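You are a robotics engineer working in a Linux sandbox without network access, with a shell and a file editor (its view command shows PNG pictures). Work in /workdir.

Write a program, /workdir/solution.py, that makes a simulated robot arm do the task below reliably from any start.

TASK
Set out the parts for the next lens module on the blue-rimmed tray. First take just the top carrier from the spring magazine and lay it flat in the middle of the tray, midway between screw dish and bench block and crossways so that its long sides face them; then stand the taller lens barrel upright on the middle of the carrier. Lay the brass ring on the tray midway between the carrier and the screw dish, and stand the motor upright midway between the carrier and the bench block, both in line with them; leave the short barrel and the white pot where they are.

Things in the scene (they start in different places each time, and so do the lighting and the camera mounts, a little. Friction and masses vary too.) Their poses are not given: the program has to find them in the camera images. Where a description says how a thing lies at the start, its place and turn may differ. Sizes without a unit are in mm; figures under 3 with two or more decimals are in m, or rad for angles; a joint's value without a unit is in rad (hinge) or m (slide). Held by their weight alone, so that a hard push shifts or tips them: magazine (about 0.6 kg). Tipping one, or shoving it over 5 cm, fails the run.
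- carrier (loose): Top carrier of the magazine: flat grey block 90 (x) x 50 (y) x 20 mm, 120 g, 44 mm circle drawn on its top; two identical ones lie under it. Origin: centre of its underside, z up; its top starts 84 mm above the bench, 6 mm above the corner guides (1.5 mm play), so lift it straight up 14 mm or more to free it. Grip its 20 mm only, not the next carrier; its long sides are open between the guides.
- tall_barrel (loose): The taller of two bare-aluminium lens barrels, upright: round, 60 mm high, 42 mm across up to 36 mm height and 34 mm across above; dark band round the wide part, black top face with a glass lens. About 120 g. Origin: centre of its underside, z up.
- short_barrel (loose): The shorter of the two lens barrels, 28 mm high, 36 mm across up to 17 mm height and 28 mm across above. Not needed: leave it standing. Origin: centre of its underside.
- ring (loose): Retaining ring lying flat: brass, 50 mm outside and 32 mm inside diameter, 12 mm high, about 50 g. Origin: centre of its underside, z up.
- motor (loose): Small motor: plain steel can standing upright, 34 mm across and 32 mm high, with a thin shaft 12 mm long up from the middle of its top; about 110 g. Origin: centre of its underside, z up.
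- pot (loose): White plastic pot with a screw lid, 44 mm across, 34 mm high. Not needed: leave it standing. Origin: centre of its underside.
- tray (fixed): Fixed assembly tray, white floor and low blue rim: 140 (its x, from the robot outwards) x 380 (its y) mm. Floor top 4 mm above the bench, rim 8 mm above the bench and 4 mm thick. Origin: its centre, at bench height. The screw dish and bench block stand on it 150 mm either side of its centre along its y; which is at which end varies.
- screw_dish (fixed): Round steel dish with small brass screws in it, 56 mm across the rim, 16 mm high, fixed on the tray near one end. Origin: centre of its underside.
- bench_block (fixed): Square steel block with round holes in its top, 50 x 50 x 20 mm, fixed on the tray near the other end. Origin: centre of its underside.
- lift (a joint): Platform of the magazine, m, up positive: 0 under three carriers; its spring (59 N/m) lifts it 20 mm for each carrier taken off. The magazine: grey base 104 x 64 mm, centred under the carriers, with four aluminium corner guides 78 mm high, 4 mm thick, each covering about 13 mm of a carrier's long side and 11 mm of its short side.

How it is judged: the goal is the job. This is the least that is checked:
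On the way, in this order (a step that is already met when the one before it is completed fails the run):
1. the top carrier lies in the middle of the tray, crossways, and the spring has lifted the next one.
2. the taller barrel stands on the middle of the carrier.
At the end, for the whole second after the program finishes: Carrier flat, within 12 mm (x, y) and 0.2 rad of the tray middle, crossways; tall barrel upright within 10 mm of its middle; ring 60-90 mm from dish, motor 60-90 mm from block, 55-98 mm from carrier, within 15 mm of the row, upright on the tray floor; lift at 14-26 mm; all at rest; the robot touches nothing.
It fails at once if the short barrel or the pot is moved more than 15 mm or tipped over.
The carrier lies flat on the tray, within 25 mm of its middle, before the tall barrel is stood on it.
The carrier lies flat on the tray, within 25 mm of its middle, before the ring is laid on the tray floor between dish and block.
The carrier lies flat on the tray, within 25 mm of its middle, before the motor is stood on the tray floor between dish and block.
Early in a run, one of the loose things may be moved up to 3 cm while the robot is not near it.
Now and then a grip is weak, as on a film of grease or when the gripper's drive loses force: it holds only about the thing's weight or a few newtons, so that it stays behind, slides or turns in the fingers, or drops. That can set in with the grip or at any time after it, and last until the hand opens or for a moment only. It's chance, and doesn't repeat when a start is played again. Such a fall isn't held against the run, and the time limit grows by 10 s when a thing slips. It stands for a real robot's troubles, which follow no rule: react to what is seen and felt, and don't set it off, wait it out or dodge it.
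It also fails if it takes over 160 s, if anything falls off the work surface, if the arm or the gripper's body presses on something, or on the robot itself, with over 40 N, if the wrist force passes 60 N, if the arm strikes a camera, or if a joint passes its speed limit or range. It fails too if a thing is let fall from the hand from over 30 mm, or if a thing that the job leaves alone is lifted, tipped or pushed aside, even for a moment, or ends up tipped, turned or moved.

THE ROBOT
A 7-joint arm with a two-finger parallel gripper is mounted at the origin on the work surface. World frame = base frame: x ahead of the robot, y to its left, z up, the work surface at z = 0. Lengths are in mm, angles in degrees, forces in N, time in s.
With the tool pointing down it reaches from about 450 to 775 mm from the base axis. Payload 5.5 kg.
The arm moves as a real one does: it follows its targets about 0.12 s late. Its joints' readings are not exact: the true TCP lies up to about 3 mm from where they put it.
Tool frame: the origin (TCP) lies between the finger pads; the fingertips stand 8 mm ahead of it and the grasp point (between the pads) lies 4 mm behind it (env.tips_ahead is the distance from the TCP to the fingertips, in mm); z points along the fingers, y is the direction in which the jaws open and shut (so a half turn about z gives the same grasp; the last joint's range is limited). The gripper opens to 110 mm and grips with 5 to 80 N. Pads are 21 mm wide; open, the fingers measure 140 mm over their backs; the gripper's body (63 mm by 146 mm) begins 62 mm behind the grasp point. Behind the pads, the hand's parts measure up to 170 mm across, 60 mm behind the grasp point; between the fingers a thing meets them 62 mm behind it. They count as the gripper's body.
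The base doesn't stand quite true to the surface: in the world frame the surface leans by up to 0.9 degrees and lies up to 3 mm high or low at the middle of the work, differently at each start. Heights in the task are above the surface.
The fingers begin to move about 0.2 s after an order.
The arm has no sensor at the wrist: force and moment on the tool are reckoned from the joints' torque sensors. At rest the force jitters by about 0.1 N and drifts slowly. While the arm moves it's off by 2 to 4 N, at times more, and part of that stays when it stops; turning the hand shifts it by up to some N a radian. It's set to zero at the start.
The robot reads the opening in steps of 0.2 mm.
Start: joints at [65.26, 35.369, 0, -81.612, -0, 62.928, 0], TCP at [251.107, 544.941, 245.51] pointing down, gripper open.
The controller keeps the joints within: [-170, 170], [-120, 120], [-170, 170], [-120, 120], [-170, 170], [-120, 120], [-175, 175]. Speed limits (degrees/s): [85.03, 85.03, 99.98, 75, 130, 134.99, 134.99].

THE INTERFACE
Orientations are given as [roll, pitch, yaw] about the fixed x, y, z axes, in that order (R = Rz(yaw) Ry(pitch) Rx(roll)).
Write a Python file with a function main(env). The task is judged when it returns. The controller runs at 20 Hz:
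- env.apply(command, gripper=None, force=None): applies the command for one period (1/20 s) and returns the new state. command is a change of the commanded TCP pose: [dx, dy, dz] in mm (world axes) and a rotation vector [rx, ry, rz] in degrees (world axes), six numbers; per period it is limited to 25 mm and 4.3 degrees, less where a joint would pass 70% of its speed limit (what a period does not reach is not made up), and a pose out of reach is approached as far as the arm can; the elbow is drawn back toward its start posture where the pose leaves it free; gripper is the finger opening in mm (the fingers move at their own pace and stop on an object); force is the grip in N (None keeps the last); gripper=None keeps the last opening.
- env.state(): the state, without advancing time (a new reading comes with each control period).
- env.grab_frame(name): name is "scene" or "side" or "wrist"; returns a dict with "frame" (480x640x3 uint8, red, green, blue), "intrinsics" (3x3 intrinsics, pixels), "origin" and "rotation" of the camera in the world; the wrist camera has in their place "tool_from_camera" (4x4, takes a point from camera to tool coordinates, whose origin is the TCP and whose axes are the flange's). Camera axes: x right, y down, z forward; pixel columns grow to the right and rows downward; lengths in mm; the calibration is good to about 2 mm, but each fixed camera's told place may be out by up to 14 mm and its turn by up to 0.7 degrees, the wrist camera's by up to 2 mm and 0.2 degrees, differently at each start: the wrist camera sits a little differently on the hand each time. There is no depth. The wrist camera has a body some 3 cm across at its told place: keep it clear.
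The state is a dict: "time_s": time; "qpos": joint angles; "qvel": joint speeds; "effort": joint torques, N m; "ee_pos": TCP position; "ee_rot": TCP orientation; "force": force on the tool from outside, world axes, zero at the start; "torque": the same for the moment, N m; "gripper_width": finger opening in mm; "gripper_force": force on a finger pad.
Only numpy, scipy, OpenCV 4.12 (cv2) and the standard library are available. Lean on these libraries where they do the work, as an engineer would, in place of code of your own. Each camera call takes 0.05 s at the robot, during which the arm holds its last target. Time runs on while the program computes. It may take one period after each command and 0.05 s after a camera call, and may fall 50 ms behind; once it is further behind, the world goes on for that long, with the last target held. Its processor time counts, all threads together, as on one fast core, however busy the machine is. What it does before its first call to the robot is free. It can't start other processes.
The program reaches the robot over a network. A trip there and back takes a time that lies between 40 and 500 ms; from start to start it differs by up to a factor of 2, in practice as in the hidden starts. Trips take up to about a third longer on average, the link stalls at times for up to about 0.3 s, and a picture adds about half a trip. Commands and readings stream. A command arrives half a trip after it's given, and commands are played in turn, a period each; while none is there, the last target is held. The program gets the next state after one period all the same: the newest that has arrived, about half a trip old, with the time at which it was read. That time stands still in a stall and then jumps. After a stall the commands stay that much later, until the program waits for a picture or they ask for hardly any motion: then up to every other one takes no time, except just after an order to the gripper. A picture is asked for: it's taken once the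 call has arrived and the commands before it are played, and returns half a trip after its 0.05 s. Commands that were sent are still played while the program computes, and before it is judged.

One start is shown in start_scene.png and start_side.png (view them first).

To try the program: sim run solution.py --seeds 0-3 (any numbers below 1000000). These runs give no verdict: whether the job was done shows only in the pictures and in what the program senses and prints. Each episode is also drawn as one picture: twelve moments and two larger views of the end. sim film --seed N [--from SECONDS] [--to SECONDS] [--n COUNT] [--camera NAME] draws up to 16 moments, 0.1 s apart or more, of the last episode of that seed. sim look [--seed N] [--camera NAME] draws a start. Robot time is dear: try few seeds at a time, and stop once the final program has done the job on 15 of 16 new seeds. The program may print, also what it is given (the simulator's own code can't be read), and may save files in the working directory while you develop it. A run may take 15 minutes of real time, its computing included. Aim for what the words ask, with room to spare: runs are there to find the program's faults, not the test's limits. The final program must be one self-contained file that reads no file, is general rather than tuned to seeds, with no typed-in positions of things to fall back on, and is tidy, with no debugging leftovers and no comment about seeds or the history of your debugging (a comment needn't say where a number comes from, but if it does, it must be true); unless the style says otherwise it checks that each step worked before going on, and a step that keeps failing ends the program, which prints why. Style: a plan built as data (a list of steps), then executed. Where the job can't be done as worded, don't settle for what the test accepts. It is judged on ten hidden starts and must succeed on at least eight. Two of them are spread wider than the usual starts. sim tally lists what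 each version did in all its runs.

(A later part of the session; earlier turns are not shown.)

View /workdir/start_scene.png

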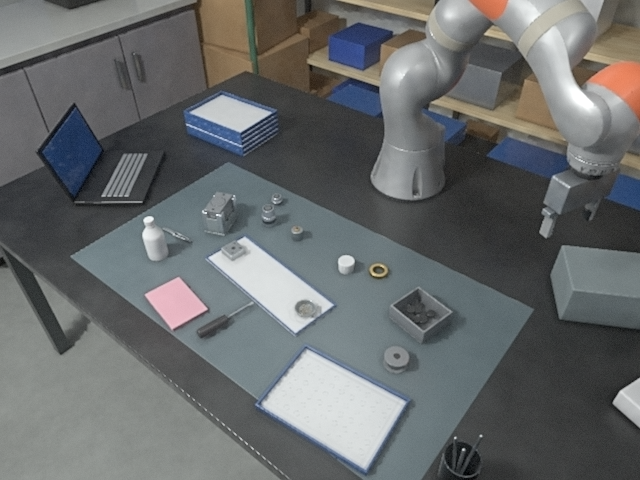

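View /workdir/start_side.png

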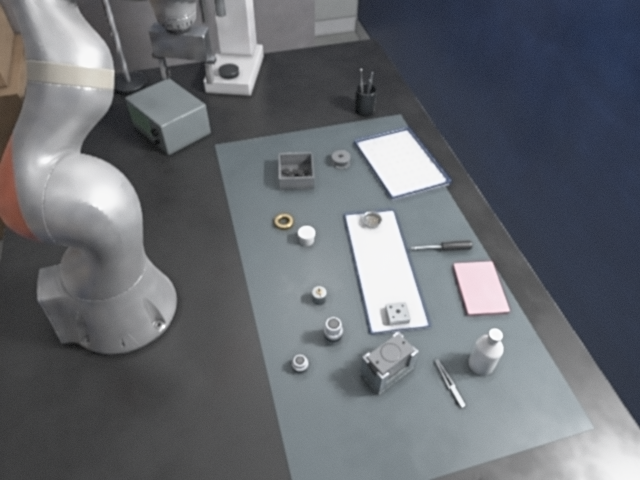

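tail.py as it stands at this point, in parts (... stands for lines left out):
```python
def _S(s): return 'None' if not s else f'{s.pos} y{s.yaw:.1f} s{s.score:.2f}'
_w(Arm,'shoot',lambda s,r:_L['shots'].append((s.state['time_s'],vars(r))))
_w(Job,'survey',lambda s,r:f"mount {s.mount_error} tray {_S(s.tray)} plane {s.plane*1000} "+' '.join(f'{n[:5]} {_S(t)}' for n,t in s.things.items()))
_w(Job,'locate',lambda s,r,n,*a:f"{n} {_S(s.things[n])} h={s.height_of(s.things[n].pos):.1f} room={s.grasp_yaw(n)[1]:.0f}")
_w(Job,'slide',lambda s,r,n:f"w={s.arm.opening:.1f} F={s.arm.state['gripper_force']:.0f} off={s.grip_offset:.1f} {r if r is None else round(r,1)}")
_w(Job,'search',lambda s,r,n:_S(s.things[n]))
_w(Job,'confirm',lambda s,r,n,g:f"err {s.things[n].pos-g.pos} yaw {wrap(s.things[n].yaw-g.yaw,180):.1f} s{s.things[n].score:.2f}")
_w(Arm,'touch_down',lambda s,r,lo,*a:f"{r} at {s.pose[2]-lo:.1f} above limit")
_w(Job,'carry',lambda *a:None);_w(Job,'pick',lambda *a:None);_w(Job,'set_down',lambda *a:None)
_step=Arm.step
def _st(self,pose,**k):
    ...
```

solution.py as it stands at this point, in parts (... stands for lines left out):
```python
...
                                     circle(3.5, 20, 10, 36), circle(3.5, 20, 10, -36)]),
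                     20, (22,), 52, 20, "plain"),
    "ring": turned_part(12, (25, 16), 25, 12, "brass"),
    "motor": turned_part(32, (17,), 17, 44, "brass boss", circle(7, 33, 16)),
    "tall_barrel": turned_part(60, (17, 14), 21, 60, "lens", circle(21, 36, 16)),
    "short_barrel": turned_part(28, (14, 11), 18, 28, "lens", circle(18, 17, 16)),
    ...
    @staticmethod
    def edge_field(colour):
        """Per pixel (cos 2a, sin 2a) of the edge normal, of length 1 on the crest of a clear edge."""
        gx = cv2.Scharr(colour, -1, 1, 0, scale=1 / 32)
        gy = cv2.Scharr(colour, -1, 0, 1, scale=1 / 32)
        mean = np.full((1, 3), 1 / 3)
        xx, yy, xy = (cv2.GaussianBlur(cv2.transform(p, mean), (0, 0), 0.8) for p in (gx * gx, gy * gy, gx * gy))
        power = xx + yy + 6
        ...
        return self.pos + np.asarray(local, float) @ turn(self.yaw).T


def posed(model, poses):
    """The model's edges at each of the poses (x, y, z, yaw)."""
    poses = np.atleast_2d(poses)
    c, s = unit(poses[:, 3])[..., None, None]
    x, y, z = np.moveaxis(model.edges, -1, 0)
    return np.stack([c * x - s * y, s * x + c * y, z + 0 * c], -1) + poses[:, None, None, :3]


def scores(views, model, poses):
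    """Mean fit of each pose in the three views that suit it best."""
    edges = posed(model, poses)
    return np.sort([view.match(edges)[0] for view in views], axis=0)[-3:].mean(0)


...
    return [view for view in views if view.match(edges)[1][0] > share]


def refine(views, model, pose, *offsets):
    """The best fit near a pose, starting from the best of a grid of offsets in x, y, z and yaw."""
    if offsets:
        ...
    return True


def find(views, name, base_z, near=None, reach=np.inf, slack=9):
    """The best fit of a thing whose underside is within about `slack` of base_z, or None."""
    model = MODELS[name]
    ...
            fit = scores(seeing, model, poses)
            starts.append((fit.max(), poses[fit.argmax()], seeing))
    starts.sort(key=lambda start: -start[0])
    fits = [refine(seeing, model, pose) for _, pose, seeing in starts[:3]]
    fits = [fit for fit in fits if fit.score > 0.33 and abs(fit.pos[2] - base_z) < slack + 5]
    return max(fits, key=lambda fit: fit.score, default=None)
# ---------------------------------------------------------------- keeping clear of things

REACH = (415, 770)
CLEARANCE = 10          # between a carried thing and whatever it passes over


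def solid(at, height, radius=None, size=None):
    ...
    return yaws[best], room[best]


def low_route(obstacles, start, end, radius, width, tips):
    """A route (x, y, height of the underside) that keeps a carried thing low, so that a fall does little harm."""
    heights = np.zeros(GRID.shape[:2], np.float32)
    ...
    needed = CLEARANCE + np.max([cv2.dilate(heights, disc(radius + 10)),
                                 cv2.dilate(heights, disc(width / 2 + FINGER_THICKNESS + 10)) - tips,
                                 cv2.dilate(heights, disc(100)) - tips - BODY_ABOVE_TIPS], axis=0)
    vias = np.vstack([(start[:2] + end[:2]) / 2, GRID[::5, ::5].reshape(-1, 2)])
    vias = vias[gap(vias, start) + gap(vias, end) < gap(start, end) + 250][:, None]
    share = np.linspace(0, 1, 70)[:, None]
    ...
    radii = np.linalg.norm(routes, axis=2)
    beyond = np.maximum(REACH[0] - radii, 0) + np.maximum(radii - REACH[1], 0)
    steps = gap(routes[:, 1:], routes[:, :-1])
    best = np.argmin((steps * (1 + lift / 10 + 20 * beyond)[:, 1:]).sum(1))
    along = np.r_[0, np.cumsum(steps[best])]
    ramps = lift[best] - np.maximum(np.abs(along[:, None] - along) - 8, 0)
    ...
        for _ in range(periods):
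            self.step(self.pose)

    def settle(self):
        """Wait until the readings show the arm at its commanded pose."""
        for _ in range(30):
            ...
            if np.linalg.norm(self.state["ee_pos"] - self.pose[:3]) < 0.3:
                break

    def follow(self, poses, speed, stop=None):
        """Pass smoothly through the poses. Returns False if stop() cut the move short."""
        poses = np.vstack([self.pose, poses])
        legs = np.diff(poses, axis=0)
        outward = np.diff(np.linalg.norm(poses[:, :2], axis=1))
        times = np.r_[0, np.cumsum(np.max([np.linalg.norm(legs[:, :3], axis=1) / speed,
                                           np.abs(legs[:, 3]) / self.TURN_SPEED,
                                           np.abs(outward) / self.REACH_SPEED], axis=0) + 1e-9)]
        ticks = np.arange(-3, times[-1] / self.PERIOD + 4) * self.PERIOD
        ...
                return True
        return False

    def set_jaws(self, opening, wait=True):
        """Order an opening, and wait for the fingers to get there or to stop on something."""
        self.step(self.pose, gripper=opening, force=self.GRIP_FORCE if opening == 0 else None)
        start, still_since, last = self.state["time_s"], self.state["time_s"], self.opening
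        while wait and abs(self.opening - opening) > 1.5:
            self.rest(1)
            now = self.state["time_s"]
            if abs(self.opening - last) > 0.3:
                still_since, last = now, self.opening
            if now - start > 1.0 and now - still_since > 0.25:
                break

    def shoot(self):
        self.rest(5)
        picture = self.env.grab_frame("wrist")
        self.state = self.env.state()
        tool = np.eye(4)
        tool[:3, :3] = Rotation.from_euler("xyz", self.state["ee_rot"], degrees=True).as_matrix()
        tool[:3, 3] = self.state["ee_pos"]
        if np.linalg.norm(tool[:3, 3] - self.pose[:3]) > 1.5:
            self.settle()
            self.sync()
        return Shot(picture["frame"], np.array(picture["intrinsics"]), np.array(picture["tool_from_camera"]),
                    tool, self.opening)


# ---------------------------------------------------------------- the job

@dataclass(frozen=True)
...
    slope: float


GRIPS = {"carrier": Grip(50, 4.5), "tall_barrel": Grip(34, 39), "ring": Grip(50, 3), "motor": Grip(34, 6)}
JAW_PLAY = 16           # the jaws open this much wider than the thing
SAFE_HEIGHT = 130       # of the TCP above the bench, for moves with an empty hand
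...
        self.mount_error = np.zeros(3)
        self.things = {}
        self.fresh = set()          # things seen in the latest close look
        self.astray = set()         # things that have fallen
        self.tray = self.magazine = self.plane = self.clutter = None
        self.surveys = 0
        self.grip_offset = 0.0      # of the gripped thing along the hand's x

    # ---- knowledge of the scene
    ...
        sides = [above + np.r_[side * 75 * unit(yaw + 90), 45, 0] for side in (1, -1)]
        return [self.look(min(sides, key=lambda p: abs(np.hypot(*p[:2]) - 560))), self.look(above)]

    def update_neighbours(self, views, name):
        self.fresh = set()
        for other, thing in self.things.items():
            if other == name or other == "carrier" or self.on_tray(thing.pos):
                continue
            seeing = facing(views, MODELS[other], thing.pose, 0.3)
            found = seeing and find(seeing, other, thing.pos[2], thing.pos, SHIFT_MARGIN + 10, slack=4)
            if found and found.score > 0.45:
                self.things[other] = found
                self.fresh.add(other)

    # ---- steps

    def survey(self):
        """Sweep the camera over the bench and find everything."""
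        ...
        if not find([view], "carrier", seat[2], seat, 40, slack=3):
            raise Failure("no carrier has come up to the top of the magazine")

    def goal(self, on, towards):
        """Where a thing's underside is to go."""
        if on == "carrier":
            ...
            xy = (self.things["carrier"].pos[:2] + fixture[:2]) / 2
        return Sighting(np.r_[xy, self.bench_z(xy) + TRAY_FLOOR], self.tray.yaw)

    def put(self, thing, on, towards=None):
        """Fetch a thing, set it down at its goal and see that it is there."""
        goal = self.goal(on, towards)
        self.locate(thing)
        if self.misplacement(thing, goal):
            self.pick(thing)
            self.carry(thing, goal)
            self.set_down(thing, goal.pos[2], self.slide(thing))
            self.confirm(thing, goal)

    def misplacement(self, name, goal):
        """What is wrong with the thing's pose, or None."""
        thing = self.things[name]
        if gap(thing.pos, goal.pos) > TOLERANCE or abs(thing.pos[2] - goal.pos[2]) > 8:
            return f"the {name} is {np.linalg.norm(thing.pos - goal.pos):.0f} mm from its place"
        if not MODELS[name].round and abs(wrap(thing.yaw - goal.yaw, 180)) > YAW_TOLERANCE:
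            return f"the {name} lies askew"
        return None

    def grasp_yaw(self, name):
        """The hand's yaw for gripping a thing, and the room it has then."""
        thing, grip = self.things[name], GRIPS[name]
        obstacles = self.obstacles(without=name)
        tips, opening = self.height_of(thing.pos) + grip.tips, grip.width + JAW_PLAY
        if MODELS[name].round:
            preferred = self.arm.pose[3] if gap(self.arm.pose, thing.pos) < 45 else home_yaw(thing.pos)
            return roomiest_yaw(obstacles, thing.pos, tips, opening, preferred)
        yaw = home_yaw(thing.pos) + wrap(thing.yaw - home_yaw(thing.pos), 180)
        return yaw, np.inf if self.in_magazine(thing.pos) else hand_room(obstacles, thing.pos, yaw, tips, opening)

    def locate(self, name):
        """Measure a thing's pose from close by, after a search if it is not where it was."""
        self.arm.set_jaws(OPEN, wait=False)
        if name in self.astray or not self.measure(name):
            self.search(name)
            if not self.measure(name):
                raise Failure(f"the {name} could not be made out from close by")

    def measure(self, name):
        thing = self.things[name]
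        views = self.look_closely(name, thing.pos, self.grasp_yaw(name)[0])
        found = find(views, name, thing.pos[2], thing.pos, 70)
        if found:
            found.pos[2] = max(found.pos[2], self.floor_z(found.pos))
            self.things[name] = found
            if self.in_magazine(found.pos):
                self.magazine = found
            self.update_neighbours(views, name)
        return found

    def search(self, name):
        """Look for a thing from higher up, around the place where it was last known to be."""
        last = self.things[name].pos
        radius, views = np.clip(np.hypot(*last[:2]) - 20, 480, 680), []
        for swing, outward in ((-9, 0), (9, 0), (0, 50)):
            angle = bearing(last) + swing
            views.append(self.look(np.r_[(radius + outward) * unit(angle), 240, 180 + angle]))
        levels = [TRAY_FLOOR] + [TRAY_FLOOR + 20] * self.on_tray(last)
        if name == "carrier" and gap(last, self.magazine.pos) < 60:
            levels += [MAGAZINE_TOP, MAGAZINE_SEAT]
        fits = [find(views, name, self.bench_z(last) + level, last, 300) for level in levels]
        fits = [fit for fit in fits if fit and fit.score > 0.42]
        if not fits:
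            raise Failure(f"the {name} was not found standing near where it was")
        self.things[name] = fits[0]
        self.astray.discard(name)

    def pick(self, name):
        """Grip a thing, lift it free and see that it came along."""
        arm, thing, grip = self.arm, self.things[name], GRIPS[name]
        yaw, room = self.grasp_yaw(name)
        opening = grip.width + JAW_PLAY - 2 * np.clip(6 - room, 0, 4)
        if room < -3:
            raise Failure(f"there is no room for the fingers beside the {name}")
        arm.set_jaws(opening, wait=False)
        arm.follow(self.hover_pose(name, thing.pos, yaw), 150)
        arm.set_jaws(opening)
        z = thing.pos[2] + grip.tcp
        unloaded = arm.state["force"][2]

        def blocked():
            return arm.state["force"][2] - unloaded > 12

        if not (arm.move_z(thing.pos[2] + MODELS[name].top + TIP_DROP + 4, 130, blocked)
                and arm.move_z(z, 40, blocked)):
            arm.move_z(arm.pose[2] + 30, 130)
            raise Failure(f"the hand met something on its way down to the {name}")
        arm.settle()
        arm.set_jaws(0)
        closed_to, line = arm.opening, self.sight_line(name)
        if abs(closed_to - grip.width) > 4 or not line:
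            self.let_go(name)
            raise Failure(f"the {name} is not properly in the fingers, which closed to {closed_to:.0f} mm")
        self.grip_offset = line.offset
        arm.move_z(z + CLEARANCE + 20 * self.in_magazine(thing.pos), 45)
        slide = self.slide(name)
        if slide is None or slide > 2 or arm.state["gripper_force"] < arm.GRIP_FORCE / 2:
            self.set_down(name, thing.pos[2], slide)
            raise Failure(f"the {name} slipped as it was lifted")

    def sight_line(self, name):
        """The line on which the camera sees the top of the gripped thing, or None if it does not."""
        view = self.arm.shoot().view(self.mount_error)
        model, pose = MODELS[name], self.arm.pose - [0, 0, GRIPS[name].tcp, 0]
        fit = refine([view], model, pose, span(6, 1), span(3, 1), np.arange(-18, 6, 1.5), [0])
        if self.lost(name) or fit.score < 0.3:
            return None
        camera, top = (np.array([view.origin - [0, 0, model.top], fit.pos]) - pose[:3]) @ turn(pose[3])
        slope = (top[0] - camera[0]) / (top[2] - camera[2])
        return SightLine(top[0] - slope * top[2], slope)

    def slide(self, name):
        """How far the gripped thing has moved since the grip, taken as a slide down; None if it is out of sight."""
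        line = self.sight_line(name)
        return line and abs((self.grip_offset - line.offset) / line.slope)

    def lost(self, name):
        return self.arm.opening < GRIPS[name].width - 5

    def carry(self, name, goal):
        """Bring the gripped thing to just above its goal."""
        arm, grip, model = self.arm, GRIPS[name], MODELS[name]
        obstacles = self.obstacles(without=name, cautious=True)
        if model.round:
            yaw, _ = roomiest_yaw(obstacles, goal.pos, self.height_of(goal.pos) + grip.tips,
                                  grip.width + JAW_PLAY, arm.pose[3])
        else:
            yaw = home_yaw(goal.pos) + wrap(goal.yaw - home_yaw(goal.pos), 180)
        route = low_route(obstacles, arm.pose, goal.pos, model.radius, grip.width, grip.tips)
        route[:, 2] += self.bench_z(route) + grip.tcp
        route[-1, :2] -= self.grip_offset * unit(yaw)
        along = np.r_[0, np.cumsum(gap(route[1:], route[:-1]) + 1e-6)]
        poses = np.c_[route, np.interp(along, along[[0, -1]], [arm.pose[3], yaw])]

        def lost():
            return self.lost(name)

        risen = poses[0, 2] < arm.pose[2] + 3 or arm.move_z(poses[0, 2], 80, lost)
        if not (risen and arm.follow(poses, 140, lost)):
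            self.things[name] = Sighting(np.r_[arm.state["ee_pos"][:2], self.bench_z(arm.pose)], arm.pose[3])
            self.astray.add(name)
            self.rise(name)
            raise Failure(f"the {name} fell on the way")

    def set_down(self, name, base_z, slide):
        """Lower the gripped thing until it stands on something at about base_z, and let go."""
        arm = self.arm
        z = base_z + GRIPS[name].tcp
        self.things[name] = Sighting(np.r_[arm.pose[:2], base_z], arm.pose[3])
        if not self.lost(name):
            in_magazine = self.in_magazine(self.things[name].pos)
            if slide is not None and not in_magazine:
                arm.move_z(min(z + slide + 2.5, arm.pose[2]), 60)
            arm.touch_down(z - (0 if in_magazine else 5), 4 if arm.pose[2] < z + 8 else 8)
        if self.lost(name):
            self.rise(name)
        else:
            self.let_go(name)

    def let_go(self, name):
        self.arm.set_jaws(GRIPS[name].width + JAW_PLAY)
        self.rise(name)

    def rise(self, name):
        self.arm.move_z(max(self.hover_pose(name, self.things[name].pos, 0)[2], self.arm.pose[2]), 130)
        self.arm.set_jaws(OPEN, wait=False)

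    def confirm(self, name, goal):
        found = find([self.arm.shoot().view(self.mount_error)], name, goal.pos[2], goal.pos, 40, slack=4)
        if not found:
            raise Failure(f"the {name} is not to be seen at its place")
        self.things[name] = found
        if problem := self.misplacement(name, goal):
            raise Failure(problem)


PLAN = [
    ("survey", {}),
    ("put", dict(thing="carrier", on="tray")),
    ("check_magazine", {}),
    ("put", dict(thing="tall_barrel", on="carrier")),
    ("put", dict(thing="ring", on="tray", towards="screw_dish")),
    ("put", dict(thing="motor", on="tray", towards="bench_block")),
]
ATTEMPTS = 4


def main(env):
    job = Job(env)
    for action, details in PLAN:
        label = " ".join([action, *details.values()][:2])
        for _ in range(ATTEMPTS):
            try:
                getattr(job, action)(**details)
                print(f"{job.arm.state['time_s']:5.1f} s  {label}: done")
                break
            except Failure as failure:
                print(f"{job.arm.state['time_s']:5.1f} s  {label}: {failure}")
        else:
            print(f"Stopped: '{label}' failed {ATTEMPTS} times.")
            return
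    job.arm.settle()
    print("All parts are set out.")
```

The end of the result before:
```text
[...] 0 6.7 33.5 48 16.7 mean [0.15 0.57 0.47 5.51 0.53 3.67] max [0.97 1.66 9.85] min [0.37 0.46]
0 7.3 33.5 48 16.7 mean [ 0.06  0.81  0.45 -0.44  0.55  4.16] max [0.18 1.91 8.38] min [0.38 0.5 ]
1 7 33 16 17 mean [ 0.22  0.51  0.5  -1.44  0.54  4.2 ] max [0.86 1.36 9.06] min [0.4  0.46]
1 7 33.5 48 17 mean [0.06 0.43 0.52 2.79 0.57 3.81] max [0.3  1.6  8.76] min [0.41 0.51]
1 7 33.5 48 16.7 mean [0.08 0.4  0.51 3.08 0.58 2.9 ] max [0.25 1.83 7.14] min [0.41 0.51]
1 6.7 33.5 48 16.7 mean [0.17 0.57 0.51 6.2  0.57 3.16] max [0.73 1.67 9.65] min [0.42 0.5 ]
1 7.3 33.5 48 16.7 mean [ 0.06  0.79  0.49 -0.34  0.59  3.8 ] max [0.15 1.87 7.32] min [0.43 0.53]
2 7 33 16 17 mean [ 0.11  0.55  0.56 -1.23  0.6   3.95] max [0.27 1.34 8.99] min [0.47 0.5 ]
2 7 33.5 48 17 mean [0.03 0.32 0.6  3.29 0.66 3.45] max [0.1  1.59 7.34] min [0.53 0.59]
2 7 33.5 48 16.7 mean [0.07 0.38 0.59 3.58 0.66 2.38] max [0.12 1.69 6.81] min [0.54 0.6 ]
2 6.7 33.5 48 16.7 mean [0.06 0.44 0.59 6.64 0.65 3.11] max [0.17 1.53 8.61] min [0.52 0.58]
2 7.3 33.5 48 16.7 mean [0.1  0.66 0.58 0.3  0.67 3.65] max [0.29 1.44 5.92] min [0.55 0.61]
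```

```bash
cd /workdir; cp solution.py v1_solution.py; python3 - <<'E'
s=open('solution.py').read()
def rep(a,b):
    global s
    assert s.count(a)>=1,a
    s=s.replace(a,b)
def between(a,b,new):
    global s
    i=s.index(a);j=s.index(b,i);s=s[:i]+new+s[j:]
rep('turned_part(32, (17,), 17, 44, "brass boss", circle(7, 33, 16))','turned_part(32, (16.8, 7.2), 17, 44, "brass boss", circle(7.2, 34, 32))')
rep('''        gx = cv2.Scharr(colour, -1, 1, 0, scale=1 / 32)
        gy = cv2.Scharr(colour, -1, 0, 1, scale=1 / 32)
''','''        grey_and_tints = cv2.transform(colour, np.array([[0.58, 0.58, 0.58], [2, 0, -2], [-1, 2, -1]]))
        gx = cv2.Scharr(grey_and_tints, -1, 1, 0, scale=1 / 32)
        gy = cv2.Scharr(grey_and_tints, -1, 0, 1, scale=1 / 32)
''')
between("def posed(","def scores(",'''def posed(model, poses):
    """The model's edges at each of the poses (x, y, z, yaw), to which a lean in x and y may be added."""
    poses = np.atleast_2d(poses)
    c, s = unit(poses[:, 3])[..., None, None]
    x, y, z = np.moveaxis(model.edges, -1, 0)
    if poses.shape[1] > 4:
        lean_x, lean_y = np.radians(poses[:, 4:].T)[..., None, None]
        x, y, z = x * np.cos(lean_x), y * np.cos(lean_y), z + x * np.sin(lean_x) + y * np.sin(lean_y)
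    return np.stack([c * x - s * y, s * x + c * y, z + 0 * c], -1) + poses[:, None, None, :3]


''')
between("def refine(","def span(",'''def refine(views, model, pose, *offsets, lean=False):
    """The best fit near a pose, starting from the best of a grid of offsets in x, y, z and yaw."""
    pose = np.r_[pose, [0.0, 0.0] * lean]
    if lean:
        offsets = (*(offsets or [span(2, 2), span(2, 2), [0], [0]]), span(16, 8), span(16, 8))
    if offsets:
        poses = pose + np.stack(np.meshgrid(*offsets), -1).reshape(-1, len(pose))
        pose = poses[scores(views, model, poses).argmax()]
    moves = np.diag([0.8, 0.8, 2.0, 0.8, 4.0, 4.0][:len(pose)])
    if model.round:
        moves = np.delete(moves, 3, axis=0)
    simplex = np.eye(len(moves) + 1, len(moves), -1)
    best = optimize.minimize(lambda steps: -scores(views, model, pose + steps @ moves)[0], simplex[0],
                             method="Nelder-Mead", options=dict(initial_simplex=simplex, xatol=0.1, fatol=1e-3))
    pose = pose + best.x @ moves
    return Sighting(pose[:3], pose[3], -best.fun)


''')
rep("reach=np.inf, slack=9):","reach=np.inf, slack=9, lean=False):")
rep("fits = [refine(seeing, model, pose) for","fits = [refine(seeing, model, pose, lean=lean) for")
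rep('''CLEARANCE = 10          # between a carried thing and whatever it passes over
''','')
between("def low_route(","    vias = np.vstack",'''def low_route(obstacles, start, end, model, grip):
    """A route (x, y, height of the underside) for a carried thing.

    It stays low, so that a fall does little harm, yet high enough that a thing
    sliding in the fingers is out of them before it can drag on what lies below.
    """
    heights = np.zeros(GRID.shape[:2], np.float32)
    np.maximum.at(heights, cells(obstacles), obstacles[:, 2])
    needed = np.max([cv2.dilate(heights, disc(model.radius + 10)) + max(model.height - grip.tips + 3, 12),
                     cv2.dilate(heights, disc(grip.width / 2 + FINGER_THICKNESS + 10)) + 10 - grip.tips,
                     cv2.dilate(heights, disc(100)) + 10 - grip.tips - BODY_ABOVE_TIPS], axis=0)
''')
rep("(1 + lift / 10 + 20 * beyond)","(1 + (lift - needed.min()) / 10 + 20 * beyond)")
rep("low_route(obstacles, arm.pose, goal.pos, model.radius, grip.width, grip.tips)","low_route(obstacles, arm.pose, goal.pos, model, grip)")
between("    def settle(","    def follow(",'''    def arrived(self):
        return (np.linalg.norm(self.state["ee_pos"] - self.pose[:3]) < 0.3
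                and abs(wrap(self.state["ee_rot"][2] - self.pose[3])) < 0.3)

    def settle(self):
        """Wait until the readings show the arm at its commanded pose; make up what it falls short by."""
        wanted = self.pose
        for may_correct in (True, False):
            for _ in range(25):
                if self.arrived():
                    return
                self.rest(1)
            self.sync()
            if may_correct:
                self.follow(wanted, 60)

''')
rep('''        times = np.r_[0''','''        twist = legs[:, 3] - np.diff(bearing(poses.T))
        times = np.r_[0''')
rep("np.abs(legs[:, 3]) / self.TURN_SPEED,","np.maximum(np.abs(legs[:, 3]), np.abs(twist)) / self.TURN_SPEED,")
between("    def set_jaws(","        tool = np.eye(4)",'''    def set_jaws(self, opening, wait=True):
        self.step(self.pose, gripper=opening)
        for _ in range(40 * wait):
            if abs(self.opening - opening) < 1.5:
                break
            self.rest(1)

    def close_jaws(self):
        """Shut the fingers and wait until they press on something."""
        self.step(self.pose, gripper=0, force=self.GRIP_FORCE)
        for _ in range(30):
            if self.state["gripper_force"] > 3 or self.opening < 1:
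                break
            self.rest(1)
        self.rest(2)

    def shoot(self):
        """A wrist picture, taken at rest."""
        if not self.arrived():
            self.rest(5)
        picture = self.env.grab_frame("wrist")
        self.state = self.env.state()
        if not self.arrived():
            self.settle()
            picture = self.env.grab_frame("wrist")
            self.state = self.env.state()
''')
between("        if np.linalg.norm(tool[:3, 3] - self.pose[:3]) > 1.5:","        return Shot(","")
rep('''Grip(34, 39), "ring": Grip(50, 3), "motor": Grip(34, 6)''','''Grip(34, 40), "ring": Grip(50, 3), "motor": Grip(34, 14)''')
rep('''        self.grip_offset = 0.0 ''','''        self.grip = None            # the one in use
        self.grip_offset = 0.0 ''')
rep("        self.astray = set()         # things that have fallen\n","        self.astray = set()         # things that have fallen and not been seen since\n        self.fallen = set()         # things that may lean on something\n")
between("    def update_neighbours(","    # ---- steps",'''    def update_neighbours(self, views, name):
        """Find again the other things on the bench that these views show."""
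        self.fresh = set()
        for other, thing in self.things.items():
            if other == name or self.on_tray(thing.pos):
                continue
            seeing = facing(views, MODELS[other], thing.pose, 0.3)
            found = seeing and find(seeing, other, thing.pos[2], thing.pos, SHIFT_MARGIN + 10, slack=4)
            if found and found.score > 0.45:
                self.things[other] = found
                self.fresh.add(other)

''')
between("    def put(","PLAN = [",'''    def put(self, thing, on, towards=None):
        """Fetch a thing, set it down at its goal and see that it is there."""
        self.locate(thing)
        goal = self.goal(on, towards)
        if self.misplacement(thing, goal):
            self.pick(thing)
            self.carry(thing, goal)
            self.set_down(thing, goal.pos[2], self.slide(thing))
            self.confirm(thing, goal)

    def review(self):
        """Look over the finished tray, and put back whatever has been knocked out of place since."""
        centre = self.tray.pos[:2]
        inward = -30 * unit(bearing(centre))
        sides = sorted((self.tray.point([0, y, 0])[:2] + inward for y in (-40, 40)),
                       key=lambda xy: gap(xy, self.arm.pose))
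        views = [self.look(np.r_[xy, self.bench_z(xy) + 190, home_yaw(centre)]) for xy in sides]
        self.things["carrier"] = refine(views, MODELS["carrier"], self.things["carrier"].pose,
                                        span(9, 1.5), span(9, 1.5), [0], span(8, 2))
        if self.things["carrier"].score < 0.25 or self.misplacement("carrier", self.goal("tray"), 2):
            raise Failure("the carrier is no longer in its place under the barrel")
        for action, details in PLAN:
            if action == "put" and (name := details["thing"]) != "carrier":
                goal = self.goal(details["on"], details.get("towards"))
                found = find(views, name, goal.pos[2], goal.pos, 40, slack=4)
                self.things[name] = found or self.things[name]
                if not found or self.misplacement(name, goal, 1.5):
                    self.put(**details)

    # ---- parts of a step

    def goal(self, on, towards=None):
        """Where a thing's underside is to go."""
        carrier = self.things["carrier"].pos
        if on == "carrier":
            return Sighting(np.r_[carrier[:2], self.floor_z(carrier) + MODELS["carrier"].top])
        xy = self.tray.pos[:2]
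        if towards:
            fixture = self.tray.point([0, {"screw_dish": 1, "bench_block": -1}[towards] * FIXTURE_OFFSET, 0])
            xy = (carrier[:2] + fixture[:2]) / 2
        return Sighting(np.r_[xy, self.floor_z(xy)], self.tray.yaw)

    def misplacement(self, name, goal, leniency=1):
        """What is wrong with the thing's pose, or None."""
        thing = self.things[name]
        if gap(thing.pos, goal.pos) > TOLERANCE * leniency or abs(thing.pos[2] - goal.pos[2]) > 10:
            return f"the {name} is {np.linalg.norm(thing.pos - goal.pos):.0f} mm from its place"
        if not MODELS[name].round and abs(wrap(thing.yaw - goal.yaw, 180)) > YAW_TOLERANCE * leniency:
            return f"the {name} lies askew"
        return None

    def plan_grip(self, name):
        """The grip and the hand's yaw for a thing, and the room left; the grip is shallower where it is tight."""
        thing, usual = self.things[name], GRIPS[name]
        obstacles = self.obstacles(without=name)
        preferred = self.arm.pose[3] if gap(self.arm.pose, thing.pos) < 45 else home_yaw(thing.pos)
        options = []
        for extra in (0, 3, 6):
            grip = Grip(usual.width, min(usual.tips + extra, MODELS[name].top - 5))
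            tips, opening = self.height_of(thing.pos) + grip.tips, grip.width + JAW_PLAY
            if MODELS[name].round:
                yaw, room = roomiest_yaw(obstacles, thing.pos, tips, opening, preferred)
            else:
                yaw = home_yaw(thing.pos) + wrap(thing.yaw - home_yaw(thing.pos), 180)
                room = np.inf if self.in_magazine(thing.pos) else hand_room(obstacles, thing.pos, yaw, tips, opening)
            options.append((grip, yaw, room))
        return max(options, key=lambda option: min(option[2], 2))

    def locate(self, name):
        """Measure a thing's pose from close by, after a search if it is not where it was."""
        self.arm.set_jaws(OPEN, wait=False)
        if name in self.astray or not self.measure(name):
            self.search(name)
            if not self.measure(name):
                raise Failure(f"the {name} could not be made out from close by")

    def measure(self, name):
        thing = self.things[name]
        views = self.look_closely(name, thing.pos, self.plan_grip(name)[1])
        found = find(views, name, thing.pos[2], thing.pos, 70, lean=name in self.fallen)
        if found:
            floor = self.floor_z(found.pos)
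            found.pos[2] = floor if found.pos[2] < floor + 1.5 else found.pos[2]
            self.things[name] = found
            if name == "carrier" and abs(self.height_of(found.pos) - MAGAZINE_SEAT) < 7:
                self.magazine = found
            self.update_neighbours(views, name)
        return found

    def search(self, name):
        """Look for a thing from higher up, around the place where it was last known to be."""
        last = self.things[name].pos
        radius, views = np.clip(np.hypot(*last[:2]) - 20, 480, 660), []
        for swing, outward in ((-8, 0), (8, 0), (0, 50)):
            angle = bearing(last) + swing
            views.append(self.look(np.r_[(radius + outward) * unit(angle), 240, 180 + angle]))
        self.fallen.add(name)
        levels = [TRAY_FLOOR, TRAY_FLOOR + 20]
        if name == "carrier":
            off_magazine = gap(last, self.magazine.pos)
            levels += [MAGAZINE_TOP] * int(off_magazine < 90) + [MAGAZINE_SEAT] * int(off_magazine < 45)
        for level in levels:
            found = find(views, name, self.bench_z(last) + level, last, 300, lean=True)
            if found and found.score > 0.45:
                self.things[name] = found
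                self.astray.discard(name)
                return
        raise Failure(f"the {name} was not found upright near where it was")

    def pick(self, name):
        """Grip a thing, lift it free and see that it came along."""
        arm, thing = self.arm, self.things[name]
        self.grip, yaw, room = self.plan_grip(name)
        if room < -3:
            raise Failure(f"there is no room for the fingers beside the {name}")
        opening = self.grip.width + JAW_PLAY - 2 * np.clip(6 - room, 0, 4)
        arm.set_jaws(opening, wait=False)
        arm.follow(self.hover_pose(name, thing.pos, yaw), 150)
        arm.set_jaws(opening)
        z = thing.pos[2] + self.grip.tcp
        unloaded = arm.state["force"][2]

        def blocked():
            return arm.state["force"][2] - unloaded > 12

        if not (arm.move_z(thing.pos[2] + MODELS[name].top + TIP_DROP + 4, 130, blocked)
                and arm.move_z(z, 40, blocked)):
            self.rise(name)
            raise Failure(f"the hand met something on its way down to the {name}")
        arm.settle()
        arm.close_jaws()
        line = self.sight_line(name)
        closed_to = arm.opening
        if abs(closed_to - self.grip.width) > 4 or not line:
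            self.let_go(name)
            raise Failure(f"the {name} is not properly in the fingers, which closed to {closed_to:.0f} mm")
        self.grip_offset = line.offset
        arm.move_z(z + 10 + 20 * self.in_magazine(thing.pos), 45)
        slide = self.slide(name)
        if slide is None or slide > 2.5 or arm.state["gripper_force"] < arm.LIGHT_FORCE:
            self.set_down(name, thing.pos[2], slide)
            raise Failure(f"the grip on the {name} gave way as it was lifted")

    def sight_line(self, name):
        """The line on which the camera sees the top of the gripped thing, or None if it does not."""
        view = self.arm.shoot().view(self.mount_error)
        if self.lost():
            return None
        model, pose = MODELS[name], self.arm.pose - [0, 0, self.grip.tcp, 0]
        fit = refine([view], model, pose, span(8, 1), span(3, 1), np.arange(-18, 6, 1.5), [0])
        if fit.score < 0.45:
            fit = refine([view], model, fit.pose, lean=True)
        if fit.score < 0.3:
            return None
        camera, top = (np.array([view.origin - [0, 0, model.top], fit.pos]) - pose[:3]) @ turn(pose[3])
        slope = (top[0] - camera[0]) / (top[2] - camera[2])
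        return SightLine(top[0] - slope * top[2], slope)

    def slide(self, name):
        """How far the gripped thing has moved since the grip, taken as a slide down; None if it is out of sight."""
        line = self.sight_line(name)
        return line and abs((self.grip_offset - line.offset) / line.slope)

    def lost(self):
        return self.arm.opening < self.grip.width - 5

    def carry(self, name, goal):
        """Bring the gripped thing to above its goal."""
        arm, grip, model = self.arm, self.grip, MODELS[name]
        if model.round:
            yaw, room = roomiest_yaw(self.obstacles(without=name), goal.pos, self.height_of(goal.pos) + grip.tips,
                                     grip.width + JAW_PLAY, arm.pose[3])
        else:
            yaw = home_yaw(goal.pos) + wrap(goal.yaw - home_yaw(goal.pos), 180)
        end = goal.pos[:2] - self.grip_offset * unit(yaw)
        route = low_route(self.obstacles(without=name, cautious=True), arm.pose, end, model, grip)
        route[:, 2] += self.bench_z(route) + grip.tcp
        along = np.r_[0, np.cumsum(gap(route[1:], route[:-1]) + 1e-6)]
        poses = np.c_[route, np.interp(along, along[[0, -1]], [arm.pose[3], yaw])]
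        risen = poses[0, 2] < arm.pose[2] + 3 or arm.move_z(poses[0, 2], 90, self.lost)
        if not (risen and arm.follow(poses, 140, self.lost)):
            self.things[name] = Sighting(np.r_[arm.state["ee_pos"][:2], self.bench_z(arm.pose)], arm.pose[3])
            self.astray.add(name)
            self.let_go(name)
            raise Failure(f"the {name} fell on the way")

    def set_down(self, name, base_z, slide):
        """Lower the gripped thing until it stands on something at about base_z, and let go."""
        arm = self.arm
        z = base_z + self.grip.tcp
        self.things[name] = Sighting(np.r_[arm.pose[:2], base_z], arm.pose[3])
        if not self.lost() and slide is not None:
            arm.move_z(min(z + slide + 3, arm.pose[2]), 25 if self.in_magazine(self.things[name].pos) else 60)
        if not self.lost():
            arm.touch_down(z - 2, 3.5 if arm.pose[2] < z + 8 else 6)
        self.let_go(name)

    def let_go(self, name):
        self.arm.set_jaws(self.grip.width + JAW_PLAY)
        self.rise(name)

    def rise(self, name):
        self.arm.move_z(max(self.hover_pose(name, self.things[name].pos, 0)[2], self.arm.pose[2]), 130)
        self.arm.set_jaws(OPEN, wait=False)

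    def confirm(self, name, goal):
        view = self.arm.shoot().view(self.mount_error)
        found = find([view], name, goal.pos[2], goal.pos, 40, slack=4)
        if not found:
            raise Failure(f"the {name} is not to be seen at its place")
        ray = found.pos + [0, 0, MODELS[name].top] - view.origin
        found.pos += ray / ray[2] * (goal.pos[2] - found.pos[2])
        self.things[name] = found
        if problem := self.misplacement(name, goal):
            raise Failure(problem)


''')
i=s.index("    def goal(self, on, towards):");j=s.index("    def put(");s=s[:i]+s[j:]
rep("yaw, room = roomiest_yaw(self.obstacles(without=name), goal.pos, self.height_of(goal.pos) + grip.tips,\n                                     grip","yaw, _ = roomiest_yaw(self.obstacles(without=name), goal.pos, self.height_of(goal.pos) + grip.tips,\n                                  grip")
rep('''towards="bench_block")),
''','''towards="bench_block")),
    ("review", {}),
''')
open('solution.py','w').write(s)
t=open('tail.py').read().replace("s.grasp_yaw(n)[1]","s.plan_grip(n)[2]")
t=t.replace("_w(Job,'carry'","_w(Job,'review',lambda s,r:' '.join(f'{n[:5]} {((t.pos-s.tray.pos)@turn(s.tray.yaw))} s{t.score:.2f}' for n,t in s.things.items() if n in GRIPS))\n_w(Job,'carry'")
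open('tail.py','w').write(t)
E
cat > t6.py <<'E'
from solution import *
import pickle,glob,time
np.set_printoptions(precision=1,suppress=True)
O=[]
for fn in sorted(glob.glob('logs/*.pk'))[:int(__import__('sys').argv[1])]:
    S=[Shot(**s) for t,s in pickle.load(open(fn,'rb'))['shots'][:9]]
    class A:
        pose=np.array([0,1.]);set_jaws=travel=lambda *a,**k:0
        it=iter(S)
        def shoot(s): return next(s.it)
    class E: state=lambda s:dict(ee_pos=[1,1,1],ee_rot=[0,0,0])
    j=Job(E());j.arm=A();j.survey()
    print(fn,'%.2f'%j.tray.score,' '.join(f'{n[:4]} {t.score:.2f} {j.height_of(t.pos):+.1f}' for n,t in j.things.items()))
    V=[s.view(j.mount_error) for s in S];P=grid_at(20)
    rgb=np.array([v.sample(v.colour,P) for v in V]);val=np.array([v.sample(v.clear,P)>.99 for v in V]);m=(rgb*val[...,None]).sum(0)/np.maximum(val.sum(0),1)[...,None]
    m[(*cells(j.clutter),0)]+=70;m=np.uint8(m.clip(0,255)).copy()
    for n,d in [(d['thing'],d) for a,d in PLAN if a=='put']:
        g=j.goal(d['on'],d.get('towards'));j.fresh=set(j.things)
        r=low_route(j.obstacles(n),j.things[n].pos,g.pos,MODELS[n],GRIPS[n]);print('   ',n,r[::14,2].round(),round(j.plan_grip(n)[2],1));m[cells(r)]=(255,255,0);j.things[n]=g
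    O.append(m[::-1,::-1,::-1])
O+=[0*O[0]]*(len(O)%2)
cv2.imwrite('c.png',cv2.resize(np.vstack([np.hstack(O[i:i+2]) for i in range(0,len(O),2)]),None,fx=2,fy=2))
E
sed -i 's/pose=np.array(\[0,1.\])/pose=np.array([0,1.,0,0])/' t6.py; python3 t6.py 8
```

View /workdir/c.png

```text
logs/123014466.pk 0.82 carr 0.75 +65.9 ring 0.87 -0.5 moto 0.67 +1.2 tall 0.79 +0.0 shor 0.77 -0.5 pot 0.86 -0.2
    carrier [102. 102. 102. 102. 102. 102.  97.  30.  38.  38.] inf
    tall_barrel [23. 23. 31. 44. 47. 47. 47. 47. 47. 47.] 44.4
    ring [12. 20. 20. 20. 20. 20. 26. 27. 27. 27.] 19.0
    motor [33. 33. 33. 33. 38. 41. 41. 41. 41. 37.] 57.7
logs/124194116.pk 0.83 carr 0.69 +64.9 ring 0.86 -0.9 moto 0.64 +0.1 tall 0.78 +0.5 shor 0.78 +0.7 pot 0.89 -0.1
    carrier [102. 102. 102. 102. 102.  69.  38.  38.  38.  29.] inf
    tall_barrel [23. 26. 31. 31. 31. 47. 47. 47. 47. 47.] 52.3
    ring [12. 12. 12. 12. 12. 12. 15. 20. 20. 27.] 58.7
    motor [51. 33. 33. 33. 33. 41. 41. 41. 41. 37.] 19.4
logs/126761964.pk 0.78 carr 0.75 +64.3 ring 0.87 -0.6 moto 0.68 +0.3 tall 0.79 +0.6 shor 0.80 +0.0 pot 0.89 -0.3
    carrier [102. 102.  89.  28.  26.  26.  26.  26.  26.  26.] inf
    tall_barrel [23. 23. 23. 23. 23. 31. 46. 47. 47. 47.] 107.4
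    ring [19. 19. 19. 19. 17. 12. 12. 12. 20. 32.] 19.0
    motor [33. 33. 33. 33. 41. 41. 41. 41. 39. 37.] 29.9
logs/128140133.pk 0.85 carr 0.76 +64.1 ring 0.88 -1.1 moto 0.67 +0.2 tall 0.79 +0.2 shor 0.81 +0.1 pot 0.88 +0.0
    carrier [102. 102. 102.  53.  26.  26.  26.  26.  26.  26.] inf
    tall_barrel [67. 50. 25. 31. 31. 31. 31. 31. 47. 47.] 18.1
    ring [12. 15. 20. 20. 20. 20. 20. 27. 27. 31.] 59.1
    motor [33. 33. 33. 33. 33. 41. 41. 41. 41. 37.] 85.2
logs/128952322.pk 0.69 carr 0.60 +65.6 ring 0.86 -0.4 moto 0.64 +0.9 tall 0.75 +0.5 shor 0.76 -0.3 pot 0.86 -0.1
    carrier [102. 102. 102.  77.  34.  26.  38.  38.  38.  26.] inf
    tall_barrel [23. 23. 23. 23. 23. 33. 47. 47. 47. 47.] 39.7
    ring [12. 12. 12. 12. 18. 19. 19. 12. 20. 32.] inf
    motor [33. 33. 33. 33. 41. 41. 41. 41. 40. 37.] 84.8
logs/129292704.pk 0.81 carr 0.73 +65.9 ring 0.89 -0.4 moto 0.71 +0.1 tall 0.80 +0.1 shor 0.80 +0.8 pot 0.90 -0.4
    carrier [102. 102. 102. 102. 102.  79.  18.  32.  42.  42.] inf
    tall_barrel [23. 23. 23. 31. 31. 35. 47. 47. 47. 47.] 43.9
    ring [12. 12. 17. 56. 51. 31. 27. 31. 31. 31.] 19.2
    motor [33. 33. 37. 41. 41. 41. 41. 41. 37. 37.] 68.7
logs/131128986.pk 0.77 carr 0.77 +67.6 ring 0.89 -1.5 moto 0.71 +0.2 tall 0.78 +0.5 shor 0.78 +0.5 pot 0.89 -0.6
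    carrier [102. 102.  79.  18.  18.  29.  29.  39.  26.  26.] inf
    tall_barrel [23. 23. 23. 25. 31. 41. 47. 47. 47. 47.] inf
    ring [12. 12. 12. 12. 15. 20. 20. 24. 31. 31.] 41.9
    motor [33. 33. 33. 33. 33. 41. 41. 41. 41. 37.] 91.6
logs/89737935.pk 0.77 carr 0.68 +64.9 ring 0.86 -0.3 moto 0.65 +0.4 tall 0.75 +0.6 shor 0.72 +0.1 pot 0.84 -0.7
    carrier [102. 102. 102. 102. 102.  85.  61.  42.  35.  26.] inf
    tall_barrel [23. 23. 30. 31. 32. 41. 47. 47. 47. 47.] 22.1
    ring [12. 12. 12. 12. 12. 12. 12. 27. 32. 32.] 69.6
    motor [33. 56. 52. 41. 41. 41. 41. 41. 37. 37.] 45.1
```

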